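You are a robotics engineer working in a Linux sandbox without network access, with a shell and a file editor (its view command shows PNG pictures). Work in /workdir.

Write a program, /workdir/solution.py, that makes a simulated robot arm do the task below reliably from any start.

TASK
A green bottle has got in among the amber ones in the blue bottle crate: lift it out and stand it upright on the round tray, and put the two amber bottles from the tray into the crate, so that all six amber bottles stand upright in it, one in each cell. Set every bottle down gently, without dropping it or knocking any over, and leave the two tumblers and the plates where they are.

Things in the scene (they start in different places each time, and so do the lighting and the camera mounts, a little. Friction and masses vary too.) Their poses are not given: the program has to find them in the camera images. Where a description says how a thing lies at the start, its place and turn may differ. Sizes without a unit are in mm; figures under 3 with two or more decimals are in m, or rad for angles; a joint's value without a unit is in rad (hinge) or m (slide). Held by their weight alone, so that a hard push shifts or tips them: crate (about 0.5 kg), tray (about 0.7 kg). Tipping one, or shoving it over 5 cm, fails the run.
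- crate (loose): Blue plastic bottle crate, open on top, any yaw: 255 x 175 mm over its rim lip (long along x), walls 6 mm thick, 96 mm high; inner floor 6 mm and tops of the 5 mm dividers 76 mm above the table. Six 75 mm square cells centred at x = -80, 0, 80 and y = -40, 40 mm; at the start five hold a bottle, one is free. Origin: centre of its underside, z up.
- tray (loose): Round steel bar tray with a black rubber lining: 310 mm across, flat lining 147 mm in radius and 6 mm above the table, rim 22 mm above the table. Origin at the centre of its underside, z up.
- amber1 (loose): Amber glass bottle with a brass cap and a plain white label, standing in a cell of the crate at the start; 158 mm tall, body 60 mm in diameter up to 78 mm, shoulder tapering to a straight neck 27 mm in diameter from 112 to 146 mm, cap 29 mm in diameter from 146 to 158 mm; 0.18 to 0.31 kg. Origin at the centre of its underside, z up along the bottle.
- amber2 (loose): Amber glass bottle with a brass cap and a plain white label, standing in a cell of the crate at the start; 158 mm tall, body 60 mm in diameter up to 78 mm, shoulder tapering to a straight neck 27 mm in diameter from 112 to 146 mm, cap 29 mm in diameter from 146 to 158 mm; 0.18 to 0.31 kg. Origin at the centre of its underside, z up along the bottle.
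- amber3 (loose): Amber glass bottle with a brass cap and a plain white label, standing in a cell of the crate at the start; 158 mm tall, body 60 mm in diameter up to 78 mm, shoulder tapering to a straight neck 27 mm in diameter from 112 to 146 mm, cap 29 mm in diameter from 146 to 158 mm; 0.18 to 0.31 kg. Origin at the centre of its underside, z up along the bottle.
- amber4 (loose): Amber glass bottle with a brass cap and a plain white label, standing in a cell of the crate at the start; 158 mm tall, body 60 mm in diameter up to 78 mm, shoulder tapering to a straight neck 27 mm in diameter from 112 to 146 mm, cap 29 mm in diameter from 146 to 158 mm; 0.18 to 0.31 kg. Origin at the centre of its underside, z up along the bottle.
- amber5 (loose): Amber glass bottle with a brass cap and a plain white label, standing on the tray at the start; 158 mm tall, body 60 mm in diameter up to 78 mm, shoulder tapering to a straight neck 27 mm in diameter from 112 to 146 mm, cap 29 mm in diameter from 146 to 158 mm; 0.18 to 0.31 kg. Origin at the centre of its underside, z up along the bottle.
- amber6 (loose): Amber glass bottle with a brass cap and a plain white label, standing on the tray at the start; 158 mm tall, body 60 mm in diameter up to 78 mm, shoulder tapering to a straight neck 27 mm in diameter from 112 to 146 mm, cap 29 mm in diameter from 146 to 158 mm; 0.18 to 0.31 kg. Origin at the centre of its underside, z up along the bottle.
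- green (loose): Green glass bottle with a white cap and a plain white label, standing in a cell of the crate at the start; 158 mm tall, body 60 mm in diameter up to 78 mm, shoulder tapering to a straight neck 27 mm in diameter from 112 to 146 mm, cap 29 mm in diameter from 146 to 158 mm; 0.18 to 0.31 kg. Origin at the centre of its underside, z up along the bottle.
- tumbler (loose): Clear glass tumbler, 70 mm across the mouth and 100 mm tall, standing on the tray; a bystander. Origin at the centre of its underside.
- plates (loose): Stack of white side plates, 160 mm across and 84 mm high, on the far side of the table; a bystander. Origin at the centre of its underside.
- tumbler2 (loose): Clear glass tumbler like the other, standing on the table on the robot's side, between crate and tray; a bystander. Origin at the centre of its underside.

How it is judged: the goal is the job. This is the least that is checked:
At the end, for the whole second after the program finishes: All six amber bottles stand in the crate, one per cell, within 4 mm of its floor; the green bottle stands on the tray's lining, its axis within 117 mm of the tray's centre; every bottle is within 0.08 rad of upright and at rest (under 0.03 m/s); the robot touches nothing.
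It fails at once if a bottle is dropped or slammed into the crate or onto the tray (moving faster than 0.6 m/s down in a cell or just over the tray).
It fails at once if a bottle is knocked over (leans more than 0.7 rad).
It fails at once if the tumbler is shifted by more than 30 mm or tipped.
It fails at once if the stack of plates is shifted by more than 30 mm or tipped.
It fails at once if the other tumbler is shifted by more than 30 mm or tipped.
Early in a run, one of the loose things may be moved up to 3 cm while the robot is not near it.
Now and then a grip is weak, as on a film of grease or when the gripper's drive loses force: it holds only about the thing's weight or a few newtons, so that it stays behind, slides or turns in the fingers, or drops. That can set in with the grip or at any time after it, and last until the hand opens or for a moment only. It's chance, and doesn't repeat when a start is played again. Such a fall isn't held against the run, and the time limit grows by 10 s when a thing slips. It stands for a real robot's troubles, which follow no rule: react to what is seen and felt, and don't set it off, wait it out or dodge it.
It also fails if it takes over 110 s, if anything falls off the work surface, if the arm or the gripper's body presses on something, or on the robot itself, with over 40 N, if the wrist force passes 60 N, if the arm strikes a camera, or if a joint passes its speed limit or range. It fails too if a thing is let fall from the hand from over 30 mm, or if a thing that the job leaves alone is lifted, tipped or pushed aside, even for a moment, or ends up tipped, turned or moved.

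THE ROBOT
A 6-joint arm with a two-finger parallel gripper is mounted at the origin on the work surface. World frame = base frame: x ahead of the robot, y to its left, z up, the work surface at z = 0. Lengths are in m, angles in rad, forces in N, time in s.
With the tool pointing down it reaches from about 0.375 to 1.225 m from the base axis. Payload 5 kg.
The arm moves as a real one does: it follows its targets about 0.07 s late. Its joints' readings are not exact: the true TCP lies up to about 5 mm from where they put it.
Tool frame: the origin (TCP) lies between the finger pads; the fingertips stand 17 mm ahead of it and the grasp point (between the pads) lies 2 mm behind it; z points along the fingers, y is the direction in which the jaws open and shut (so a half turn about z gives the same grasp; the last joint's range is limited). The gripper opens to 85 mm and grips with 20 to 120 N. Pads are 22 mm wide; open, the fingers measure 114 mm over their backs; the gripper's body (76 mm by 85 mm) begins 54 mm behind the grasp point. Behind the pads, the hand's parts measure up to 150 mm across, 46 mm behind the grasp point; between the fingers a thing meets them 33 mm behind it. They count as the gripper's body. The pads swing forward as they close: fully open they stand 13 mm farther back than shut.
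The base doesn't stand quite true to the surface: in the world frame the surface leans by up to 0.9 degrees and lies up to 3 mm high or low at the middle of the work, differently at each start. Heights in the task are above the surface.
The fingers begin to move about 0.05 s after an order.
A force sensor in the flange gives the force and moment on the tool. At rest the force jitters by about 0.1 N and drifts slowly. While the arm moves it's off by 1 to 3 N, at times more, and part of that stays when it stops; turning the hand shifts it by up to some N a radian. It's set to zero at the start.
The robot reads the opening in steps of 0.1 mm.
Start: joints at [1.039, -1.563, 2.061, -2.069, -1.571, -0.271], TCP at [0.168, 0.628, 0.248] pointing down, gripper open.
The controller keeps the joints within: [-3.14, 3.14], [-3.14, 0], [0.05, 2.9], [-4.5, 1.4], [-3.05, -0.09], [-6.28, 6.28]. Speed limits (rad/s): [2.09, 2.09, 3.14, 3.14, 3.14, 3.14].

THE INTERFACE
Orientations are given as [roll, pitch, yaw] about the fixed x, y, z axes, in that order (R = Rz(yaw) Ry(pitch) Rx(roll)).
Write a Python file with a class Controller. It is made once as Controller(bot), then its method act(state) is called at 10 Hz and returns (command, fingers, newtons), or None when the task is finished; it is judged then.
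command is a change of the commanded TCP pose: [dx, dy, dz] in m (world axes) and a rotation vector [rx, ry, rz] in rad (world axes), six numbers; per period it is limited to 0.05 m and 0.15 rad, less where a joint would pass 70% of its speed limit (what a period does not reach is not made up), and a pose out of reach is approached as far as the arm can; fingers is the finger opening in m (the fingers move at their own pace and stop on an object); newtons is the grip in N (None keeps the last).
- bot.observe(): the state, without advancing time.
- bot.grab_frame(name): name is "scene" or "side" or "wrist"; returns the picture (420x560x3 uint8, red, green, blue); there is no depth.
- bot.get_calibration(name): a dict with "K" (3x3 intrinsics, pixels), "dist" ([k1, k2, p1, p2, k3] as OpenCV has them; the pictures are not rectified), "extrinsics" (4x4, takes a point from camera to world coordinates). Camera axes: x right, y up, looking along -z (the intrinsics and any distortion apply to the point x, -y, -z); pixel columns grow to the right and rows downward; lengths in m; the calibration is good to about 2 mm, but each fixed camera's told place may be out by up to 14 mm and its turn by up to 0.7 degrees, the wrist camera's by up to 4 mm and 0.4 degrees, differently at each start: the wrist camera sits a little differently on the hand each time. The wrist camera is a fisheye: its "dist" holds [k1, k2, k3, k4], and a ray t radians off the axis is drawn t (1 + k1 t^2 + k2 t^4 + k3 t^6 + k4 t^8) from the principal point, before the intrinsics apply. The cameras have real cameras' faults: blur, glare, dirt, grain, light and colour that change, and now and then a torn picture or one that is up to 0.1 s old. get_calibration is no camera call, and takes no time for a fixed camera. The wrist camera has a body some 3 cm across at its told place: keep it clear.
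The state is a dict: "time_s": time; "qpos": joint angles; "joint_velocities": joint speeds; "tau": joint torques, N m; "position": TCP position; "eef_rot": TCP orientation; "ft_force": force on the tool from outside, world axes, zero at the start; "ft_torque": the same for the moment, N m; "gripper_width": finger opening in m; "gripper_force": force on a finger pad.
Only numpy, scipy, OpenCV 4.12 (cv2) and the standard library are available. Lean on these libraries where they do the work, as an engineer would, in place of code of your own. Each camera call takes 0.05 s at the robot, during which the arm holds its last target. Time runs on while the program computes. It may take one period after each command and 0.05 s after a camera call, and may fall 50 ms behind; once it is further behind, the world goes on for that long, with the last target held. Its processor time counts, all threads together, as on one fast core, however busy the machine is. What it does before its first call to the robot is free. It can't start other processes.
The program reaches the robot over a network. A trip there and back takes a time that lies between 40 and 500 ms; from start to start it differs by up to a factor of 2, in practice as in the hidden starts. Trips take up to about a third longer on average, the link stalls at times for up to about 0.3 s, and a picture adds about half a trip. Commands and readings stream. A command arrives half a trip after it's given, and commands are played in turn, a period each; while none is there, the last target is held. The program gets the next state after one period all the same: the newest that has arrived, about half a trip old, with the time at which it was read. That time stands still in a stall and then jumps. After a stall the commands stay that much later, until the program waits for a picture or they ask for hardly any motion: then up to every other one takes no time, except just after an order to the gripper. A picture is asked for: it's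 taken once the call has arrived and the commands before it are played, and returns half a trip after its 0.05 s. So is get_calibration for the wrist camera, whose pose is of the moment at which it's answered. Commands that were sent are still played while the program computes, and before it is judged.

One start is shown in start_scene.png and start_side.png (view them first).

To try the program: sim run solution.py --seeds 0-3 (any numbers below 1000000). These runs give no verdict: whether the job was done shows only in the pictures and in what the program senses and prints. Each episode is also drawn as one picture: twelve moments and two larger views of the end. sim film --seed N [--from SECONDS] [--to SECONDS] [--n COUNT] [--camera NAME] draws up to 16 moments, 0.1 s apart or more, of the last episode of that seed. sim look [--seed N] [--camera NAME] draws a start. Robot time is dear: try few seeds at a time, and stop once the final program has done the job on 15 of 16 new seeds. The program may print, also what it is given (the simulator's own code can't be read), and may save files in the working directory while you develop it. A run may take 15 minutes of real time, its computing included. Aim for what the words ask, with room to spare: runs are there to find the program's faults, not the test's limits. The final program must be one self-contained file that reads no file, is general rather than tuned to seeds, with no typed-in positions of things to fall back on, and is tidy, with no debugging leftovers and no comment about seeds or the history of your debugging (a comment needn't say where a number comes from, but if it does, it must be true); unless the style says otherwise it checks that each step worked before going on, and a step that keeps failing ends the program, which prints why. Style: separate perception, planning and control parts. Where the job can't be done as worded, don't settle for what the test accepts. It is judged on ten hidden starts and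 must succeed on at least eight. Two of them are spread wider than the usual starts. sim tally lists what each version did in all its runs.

View /workdir/start_scene.png

View /workdir/start_side.png

```bash
cd /workdir; ls -la; sim --help; sim run --help; sim look --help; sim film --help; nproc; python3 -V; python3 -c "import scipy,numpy,cv2;print(scipy.__version__,numpy.__version__,cv2.__version__)"; pip list 2>/dev/null
```

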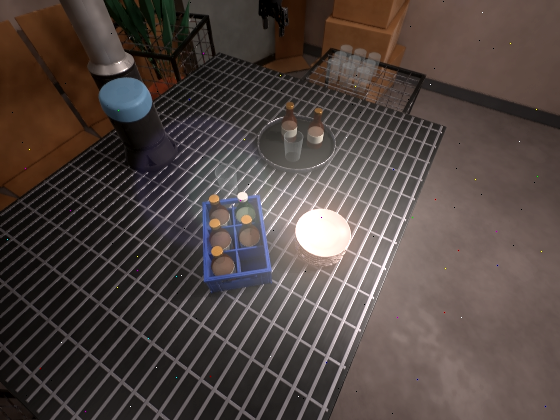

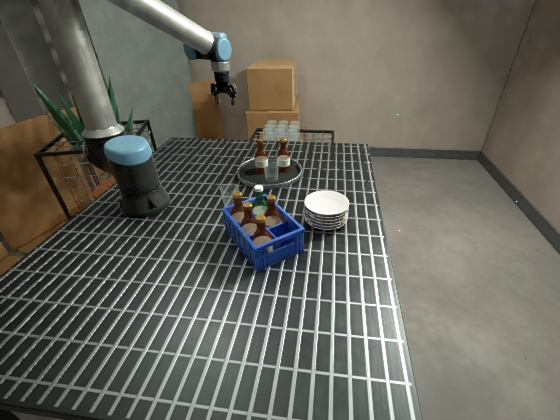

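```text
total 672
drwxr-xr-x  3 agent agent   4096 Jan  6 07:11 .
drwxr-xr-x 23 root  root    4096 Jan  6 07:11 ..
drwxr-xr-x  2 agent agent   4096 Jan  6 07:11 pics
-rw-r--r--  1 agent agent 335921 Jan  1  1970 start_scene.png
-rw-r--r--  1 agent agent 332730 Jan  1  1970 start_side.png
usage: sim [-h] {run,look,film,tally} ...

positional arguments:
  {run,look,film,tally}

options:
  -h, --help            show this help message and exit
usage: sim run [-h] [--seeds SEEDS] [--film] program

positional arguments:
  program

options:
  -h, --help     show this help message and exit
  --seeds SEEDS
  --film
usage: sim look [-h] [--seed SEED] [--camera CAMERA]

options:
  -h, --help       show this help message and exit
  --seed SEED
  --camera CAMERA
usage: sim film [-h] [--seed SEED] [--from START] [--to STOP] [--n N]
                [--camera CAMERA]

options:
  -h, --help       show this help message and exit
  --seed SEED
  --from START
  --to STOP
  --n N
  --camera CAMERA
4
Python 3.13.15
1.16.1 2.3.5 4.12.0
```

```bash
cd /workdir; for s in 0 1 2 3; do sim look --seed $s; done; sim look --seed 0 --camera wrist; ls pics; sim tally
```

```text
picture: /workdir/pics/look_1.png
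picture: /workdir/pics/look_2.png
picture: /workdir/pics/look_3.png
picture: /workdir/pics/look_4.png
picture: /workdir/pics/look_5.png
look_1.png
look_2.png
look_3.png
look_4.png
look_5.png
no runs yet
```

```bash
cd /workdir; python3 -c "
import cv2,numpy as np
I=[cv2.imread(f'pics/look_{i}.png') for i in range(1,6)]
print([i.shape for i in I])
cv2.imwrite('m.png',np.vstack([np.hstack(I[:2]),np.hstack(I[2:4])]))"
```

View /workdir/m.png

View /workdir/pics/look_5.png

```text
[(420, 560, 3), (420, 560, 3), (420, 560, 3), (420, 560, 3), (420, 560, 3)]
```

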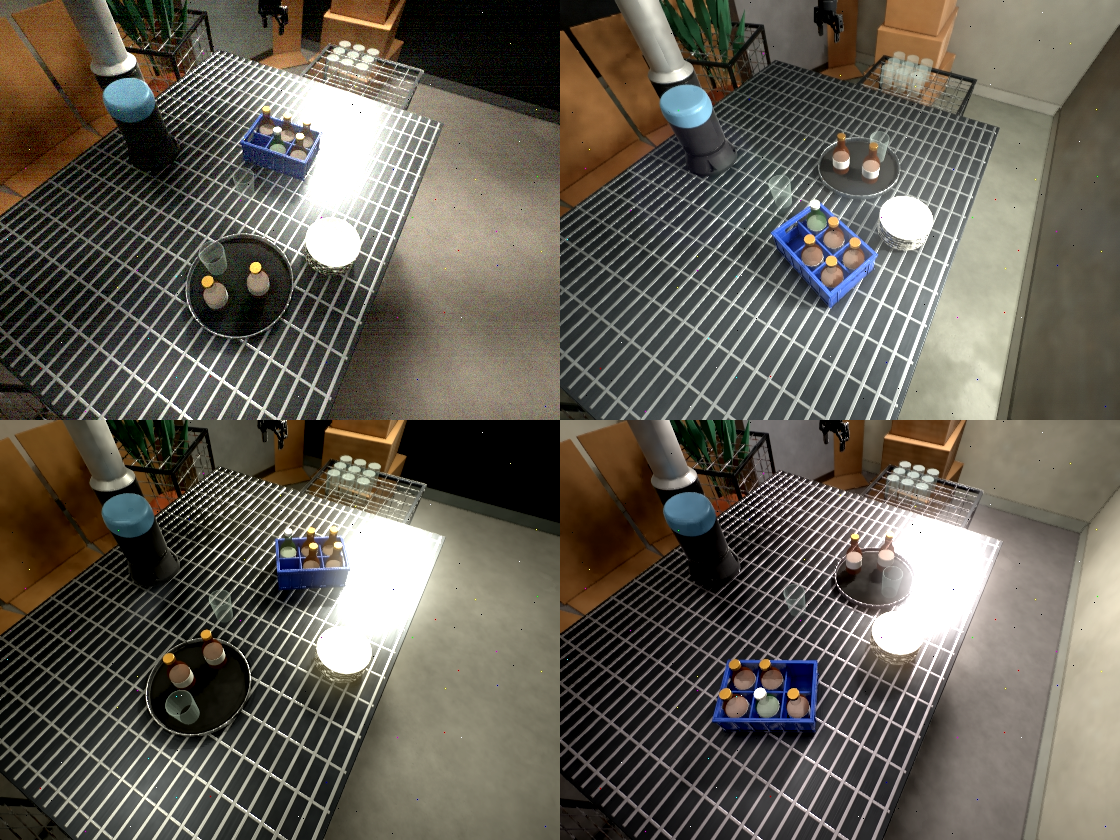

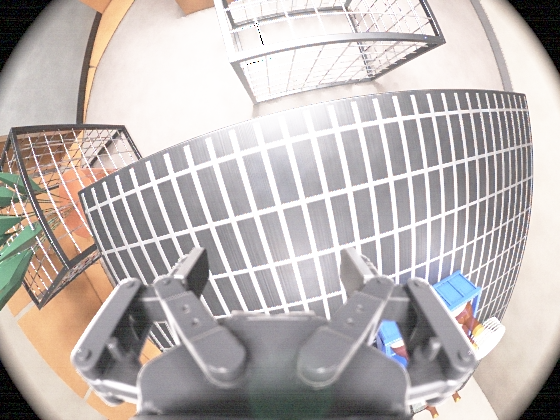

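```bash
cd /workdir; mkdir -p data; cat > probe.py <<'E'
import numpy as np, cv2, pickle, time
from scipy.spatial.transform import Rotation as Ro
np.set_printoptions(precision=4,suppress=True,linewidth=150)
class Controller:
    def __init__(s,bot):
        s.bot=bot; s.g=s.run(); s.rec=[]; s.log=[]
    def act(s,st):
        s.st=st; s.log.append(st)
        return next(s.g,None)
    def snap(s,n):
        t0=s.bot.observe()['time_s']
        im=s.bot.grab_frame(n); t1=s.bot.observe()['time_s']; c=s.bot.get_calibration(n); st=s.bot.observe()
        print(n,t0,t1,st['time_s'])
        s.rec.append((n,im,c,st)); return c
    def go(s,p,yaw):
        R=Ro.from_euler('xyz',[np.pi,0,yaw]); d=np.array(p)-s.p; r=(R*s.R.inv()).as_rotvec()
        n=int(max(np.linalg.norm(d)/.025,np.linalg.norm(r)/.08,4))
        u=np.linspace(0,1,n+1); u=np.diff(u*u*(3-2*u))
        for k in u: yield np.r_[d*k,r*k],.085,40
        s.p=np.array(p); s.R=R
        for k in range(3): yield np.zeros(6),.085,40
    def run(s):
        print(s.st)
        s.p=np.array(s.st['position']); s.R=Ro.from_euler('xyz',s.st['eef_rot'])
        for n in('scene','side','wrist'): print(s.snap(n))
        y0=s.st['eef_rot'][2]
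        yield from s.go([.3,.55,.33],y0)
        for p,y in [([.55,.25,.33],y0-1.3),([.55,.25,.25],y0-1.3),([.55,0,.30],y0-1.3),([.55,-.25,.33],y0-1.3),([.55,-.25,.25],y0-1.3)]:
            yield from s.go(p,y)
            s.snap('wrist'); print(s.st['position'],s.st['eef_rot'],s.st['qpos'],s.st['ft_force'])
        pickle.dump((s.rec,s.log),open('/workdir/data/probe_%d.pkl'%int(time.time()*10),'wb'))
E
sim run probe.py --seeds 0; ls data
```

```text
seed 0: ran (11.47 s)
  peaks (forces smoothed over 0.04 s; joint_speed as a share of its limit): {'wrist_N': 3.2, 'joint_speed': 0.33}
  printed:
    {'time_s': 0.0, 'qpos': array([ 1.039 , -1.5633,  2.0612, -2.0688, -1.5708, -0.271 ]), 'joint_velocities': array([ 0.0007, -0.0005, -0.0016, -0.0002, -0.0018, -0.    ]), 'tau': array([  0.0535, -43.1742, -41.2652,  -4.1187,  -0.0103,   0.0094]), 'position': array([0.1676, 0.628 , 0.2483]), 'eef_rot': array([ 3.1416, -0.0001,  1.31  ]), 'ft_force': array([0., 0., 0.]), 'ft_torque': array([-0.    , -0.0004,  0.0003]), 'gripper_force': 0.0, 'gripper_width': 0.085396}
    scene 0.0 0.2167 0.2167
    {'K': array([[290.6167,   0.    , 279.5   ],
           [  0.    , 290.6167, 209.5   ],
           [  0.    ,   0.    ,   1.    ]]), 'dist': array([0.0016, 0.    , 0.    , 0.    , 0.    ]), 'extrinsics': array([[ 0.8695, -0.4083,  0.2778,  0.8341],
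           [ 0.4939,  0.7155, -0.4941, -0.4835],
           [ 0.003 ,  0.5669,  0.8238,  0.8388],
           [ 0.    ,  0.    ,  0.    ,  1.    ]])}
    side 0.2167 0.5 0.5
    {'K': array([[304.605 ,   0.    , 287.2525],
           [  0.    , 304.605 , 210.515 ],
           [  0.    ,   0.    ,   1.    ]]), 'dist': array([0., 0., 0., 0., 0.]), 'extrinsics': array([[ 0.9861, -0.0925,  0.1382,  0.7363],
           [ 0.1662,  0.527 , -0.8334, -0.9654],
           [ 0.0043,  0.8448,  0.535 ,  0.6498],
           [ 0.    ,  0.    ,  0.    ,  1.    ]])}
    wrist 0.5 0.7917 0.9583
    {'K': array([[232.0019,   0.    , 276.4025],
           [  0.    , 232.2906, 208.8438],
           [  0.    ,   0.    ,   1.    ]]), 'dist': array([-0.0184, -0.0012, -0.0013,  0.    ]), 'extrinsics': array([[ 0.9663,  0.2479,  0.0698,  0.1871],
           [-0.2576,  0.9307,  0.2598,  0.6932],
           [-0.0006, -0.269 ,  0.9631,  0.3741],
           [ 0.    ,  0.    ,  0.    ,  1.    ]])}
    wrist 3.7583 4.075 4.225
    [0.5501 0.2499 0.33  ] [3.1415 0.0001 0.0101] [ 0.1344 -1.7039  2.0351 -1.9019 -1.5708  0.1242] [ 7.1467 -7.8704 -0.8786]
    wrist 4.925 5.225 5.3833
    [0.5496 0.2499 0.2495] [3.1414 0.0013 0.0099] [ 0.1344 -1.6438  2.1359 -2.0615 -1.5708  0.1245] [ 7.3035 -8.1123 -0.6467]
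    wrist 6.6833 6.975 7.1333
    [ 0.5501 -0.0001  0.3001] [ 3.1415 -0.0002  0.0096] [-0.322  -1.7852  2.1561 -1.942  -1.5708 -0.3316] [ 7.6759 -7.6886 -0.3673]
    wrist 8.4417 8.7417 8.9083
    [ 0.55   -0.2501  0.33  ] [3.1416 0.     0.0096] [-0.7189 -1.7039  2.0351 -1.902  -1.5708 -0.7285] [ 6.6553 -7.9329 -0.2725]
    wrist 9.6083 9.9417 10.0917
    [ 0.5497 -0.2497  0.2495] [-3.1407  0.001   0.01  ] [-0.7188 -1.6439  2.1359 -2.0614 -1.5708 -0.7288] [ 7.1066 -8.6454  0.1087]
seed 0 drawn, picture: /workdir/pics/film_1_0.png
1 run
probe_17992195666.pkl
```

```bash
cd /workdir; cat > v.py <<'E'
import pickle,glob,cv2,numpy as np
from scipy.spatial.transform import Rotation as Ro
np.set_printoptions(precision=4,suppress=True,linewidth=150)
rec,log=pickle.load(open(sorted(glob.glob('data/probe*'))[-1],'rb'))
I=[r[1][...,::-1] for r in rec[2:]]
cv2.imwrite('m.png',np.vstack([np.hstack(I[:3]),np.hstack(I[3:6])]))
for n,im,c,st in rec[2:]:
    T=np.eye(4);T[:3,:3]=Ro.from_euler('xyz',st['eef_rot']).as_matrix();T[:3,3]=st['position']
    print((np.linalg.inv(T)@c['extrinsics'])[:3])
for s in log: print(round(s['time_s'],3),s['position'],s['ft_force'],s['ft_torque'])
E
python3 v.py
```

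View /workdir/m.png

```text
[[ 0.0003  0.9631  0.2691  0.068 ]
 [ 1.     -0.0004  0.0005  0.0021]
 [ 0.0006  0.2691 -0.9631 -0.1257]]
[[ 0.0003  0.9631  0.2691  0.068 ]
 [ 1.     -0.0004  0.0005  0.0021]
 [ 0.0006  0.2691 -0.9631 -0.1257]]
[[ 0.0003  0.9631  0.2691  0.068 ]
 [ 1.     -0.0004  0.0005  0.0021]
 [ 0.0006  0.2691 -0.9631 -0.1257]]
[[ 0.0003  0.9631  0.2691  0.068 ]
 [ 1.     -0.0004  0.0005  0.0021]
 [ 0.0006  0.2691 -0.9631 -0.1257]]
[[ 0.0003  0.9631  0.2691  0.068 ]
 [ 1.     -0.0004  0.0005  0.0021]
 [ 0.0006  0.2691 -0.9631 -0.1257]]
[[ 0.0003  0.9631  0.269   0.0681]
 [ 1.     -0.0004  0.0005  0.0021]
 [ 0.0006  0.269  -0.9631 -0.1257]]
0.0 [0.1676 0.628  0.2483] [0. 0. 0.] [-0.     -0.0004  0.0003]
1.05 [0.1676 0.628  0.2483] [-0.1385 -0.3096 -0.1442] [0.001  0.0034 0.0013]
1.158 [0.1677 0.628  0.2484] [-1.3857  0.7854 -0.5348] [ 0.1611  0.1902 -0.0019]
1.258 [0.1738 0.6242 0.252 ] [-3.1325  2.208  -0.9681] [ 0.2798  0.3717 -0.0031]
1.358 [0.1927 0.6131 0.2635] [-2.602   3.3164 -2.1695] [ 0.1826  0.2541 -0.0051]
1.458 [0.2218 0.5963 0.2815] [-0.5036 -0.0234 -1.5304] [ 0.0173  0.0408 -0.0035]
1.558 [0.2537 0.5777 0.3013] [-0.6956  0.197   0.0951] [-0.0966 -0.1194  0.003 ]
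1.658 [0.281  0.5617 0.3183] [ 1.872  -0.8583  0.7201] [-0.2113 -0.2984 -0.0021]
1.758 [0.2964 0.5525 0.328 ] [ 1.3547 -0.6084 -0.6275] [-0.1721 -0.2593 -0.0061]
1.858 [0.3002 0.5501 0.3303] [-0.043  -0.4449 -0.3104] [-0.0309 -0.0426 -0.0011]
1.958 [0.3002 0.55   0.3301] [ 0.0067  0.4162 -0.7099] [ 0.0158 -0.0061 -0.0057]
2.05 [0.3  0.55 0.33] [-0.1463  0.7718 -1.0575] [ 0.0534  0.0148 -0.0051]
2.158 [0.3018 0.5478 0.33  ] [-1.4725  2.2391 -1.0536] [ 0.1893  0.1224 -0.0057]
2.258 [0.3078 0.5407 0.33  ] [-1.1192  1.8885  0.0781] [0.1704 0.1473 0.0076]
2.358 [0.3185 0.5279 0.33  ] [-1.2636  1.8054 -1.0017] [0.1365 0.1063 0.0038]
2.458 [0.3331 0.5104 0.33  ] [ 0.3766  1.0158 -1.0007] [ 0.1071  0.0511 -0.0029]
2.55 [0.3494 0.491  0.33  ] [ 1.8442 -0.0376 -0.4268] [ 0.0406 -0.0572 -0.0171]
2.658 [0.3713 0.4648 0.33  ] [ 2.1097 -0.1953 -0.2531] [ 0.0196 -0.0213 -0.0127]
2.758 [0.3934 0.4384 0.3301] [ 4.8894  0.4473 -1.7412] [-0.0223 -0.114  -0.0295]
2.85 [0.4145 0.4131 0.3301] [ 4.7973 -3.2704  0.3828] [-0.0686 -0.1653 -0.0307]
2.958 [0.4397 0.3828 0.3301] [ 4.8603 -3.1227  0.1889] [-0.1422 -0.1814 -0.0357]
3.058 [0.4626 0.3554 0.33  ] [ 6.8752 -4.0561  0.6771] [-0.1799 -0.2547 -0.0528]
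3.158 [0.4842 0.3294 0.33  ] [ 6.2746 -5.4592 -1.1388] [-0.2477 -0.2737 -0.0591]
3.258 [0.5039 0.3056 0.33  ] [ 7.8606 -5.7321 -0.17  ] [-0.283  -0.2944 -0.0686]
3.35 [0.5196 0.2867 0.33  ] [ 6.8043 -8.4595  0.155 ] [-0.2903 -0.2786 -0.0762]
3.458 [0.5347 0.2686 0.33  ] [ 7.6215 -7.1591  0.4795] [-0.3503 -0.3252 -0.0765]
3.558 [0.5442 0.257  0.33  ] [  8.4389 -10.19    -0.7065] [-0.4463 -0.3633 -0.0949]
3.642 [0.5485 0.2519 0.33  ] [ 7.3045 -8.7405 -1.4904] [-0.3453 -0.2884 -0.0908]
3.758 [0.5501 0.2499 0.33  ] [ 7.1467 -7.8704 -0.8786] [-0.2886 -0.2568 -0.0801]
4.325 [0.55 0.25 0.33] [ 6.9188 -7.834  -0.9609] [-0.2716 -0.2345 -0.0859]
4.425 [0.5501 0.25   0.3296] [ 6.9577 -7.5708  2.0197] [-0.2605 -0.2319 -0.0836]
4.517 [0.5503 0.2501 0.3212] [ 6.7334 -8.4259  2.5425] [-0.3003 -0.1803 -0.0852]
4.617 [0.5506 0.2501 0.2986] [ 6.7332 -8.8665  0.5138] [-0.2903 -0.2115 -0.0796]
4.725 [0.5501 0.25   0.269 ] [ 7.3356 -8.1739 -3.4758] [-0.2864 -0.248  -0.0843]
4.825 [0.5496 0.2499 0.2528] [ 7.6579 -8.3074 -3.365 ] [-0.2963 -0.2735 -0.0893]
4.925 [0.5496 0.2499 0.2495] [ 7.3035 -8.1123 -0.6467] [-0.2774 -0.2512 -0.0908]
5.475 [0.55 0.25 0.25] [ 6.8832 -8.4522 -0.254 ] [-0.2941 -0.2446 -0.0862]
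5.575 [0.55   0.2499 0.25  ] [ 7.1306 -6.84   -0.7947] [-0.09   -0.2391 -0.0921]
5.675 [0.55   0.2448 0.251 ] [ 7.9618 -5.4471 -0.4069] [ 0.1022 -0.2499 -0.0854]
5.783 [0.55   0.2276 0.2544] [ 7.7743 -6.735  -0.1666] [ 0.0325 -0.2388 -0.0896]
5.883 [0.5501 0.2024 0.2595] [ 7.4656 -7.444   0.6884] [-0.0426 -0.2449 -0.0919]
5.975 [0.5502 0.1746 0.2651] [ 7.8056 -7.1521  0.535 ] [-0.1233 -0.249  -0.0836]
6.075 [0.5503 0.139  0.2722] [ 7.0034 -6.6143 -0.3027] [-0.2481 -0.2369 -0.0874]
6.183 [0.5503 0.099  0.2803] [ 6.9302 -8.832   0.4954] [-0.3577 -0.2323 -0.0905]
6.283 [0.5503 0.0641 0.2873] [ 5.7302 -9.4727 -0.1138] [-0.4627 -0.2356 -0.0907]
6.383 [0.5503 0.0344 0.2932] [  6.8896 -10.5213   0.3071] [-0.5604 -0.2264 -0.0789]
6.483 [0.5502 0.0128 0.2975] [  6.7348 -11.1508   0.269 ] [-0.6677 -0.2552 -0.0912]
6.583 [0.5501 0.0021 0.2997] [ 7.1025 -9.4618  0.03  ] [-0.5046 -0.2341 -0.0889]
6.683 [ 0.5501 -0.0001  0.3001] [ 7.6759 -7.6886 -0.3673] [-0.2852 -0.2445 -0.0921]
7.242 [0.55 0.   0.3 ] [ 7.3067 -7.1027 -0.4928] [-0.2579 -0.2419 -0.0881]
7.342 [ 0.55 -0.    0.3 ] [ 7.3647 -6.3061 -0.6285] [-0.1017 -0.2552 -0.0827]
7.433 [ 0.5499 -0.0039  0.3004] [ 7.8693 -7.1668 -0.7083] [-0.1649 -0.2823 -0.0977]
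7.542 [ 0.55   -0.0189  0.3022] [ 7.4657 -4.8464 -1.1002] [-0.013  -0.2477 -0.0893]
7.642 [ 0.5501 -0.0434  0.3052] [ 7.5395 -6.8775 -0.7098] [-0.0991 -0.2645 -0.0957]
7.742 [ 0.5503 -0.075   0.309 ] [ 7.0457 -6.5327  0.0968] [-0.1815 -0.2482 -0.0872]
7.842 [ 0.5503 -0.1109  0.3133] [ 7.8536 -7.5035  0.1235] [-0.2703 -0.2385 -0.087 ]
7.942 [ 0.5503 -0.1479  0.3178] [ 6.2434 -8.2974  0.6683] [-0.3675 -0.2098 -0.088 ]
8.042 [ 0.5503 -0.183   0.322 ] [ 7.3852 -8.1898 -0.667 ] [-0.3997 -0.251  -0.0945]
8.133 [ 0.5502 -0.211   0.3254] [ 7.0094 -9.1326 -0.6048] [-0.3706 -0.2419 -0.0929]
8.242 [ 0.5501 -0.2358  0.3283] [  7.2532 -10.007    0.2977] [-0.5717 -0.2296 -0.0891]
8.325 [ 0.55   -0.2461  0.3296] [  7.3952 -10.4093   0.6814] [-0.4077 -0.2517 -0.0915]
8.442 [ 0.55   -0.2501  0.33  ] [ 6.6553 -7.9329 -0.2725] [-0.3096 -0.2287 -0.0834]
9.008 [ 0.55 -0.25  0.33] [ 7.1295 -7.7068 -0.3698] [-0.2773 -0.2393 -0.0851]
9.1 [ 0.55   -0.25    0.3298] [ 6.8816 -7.4237  1.3842] [-0.2626 -0.2162 -0.088 ]
9.208 [ 0.5502 -0.2501  0.3204] [ 6.1482 -8.7505  1.5442] [-0.2395 -0.1832 -0.0913]
9.308 [ 0.5505 -0.2504  0.2986] [ 6.8892 -9.2257  0.1848] [-0.2915 -0.2223 -0.0884]
9.392 [ 0.5503 -0.2502  0.2754] [ 6.2852 -8.5591  0.3489] [-0.315  -0.2791 -0.0843]
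9.45 [ 0.5498 -0.2498  0.2619] [ 7.5153 -8.1605 -1.8366] [-0.2676 -0.2237 -0.0976]
9.608 [ 0.5497 -0.2497  0.2495] [ 7.1066 -8.6454  0.1087] [-0.302  -0.2272 -0.0845]
```

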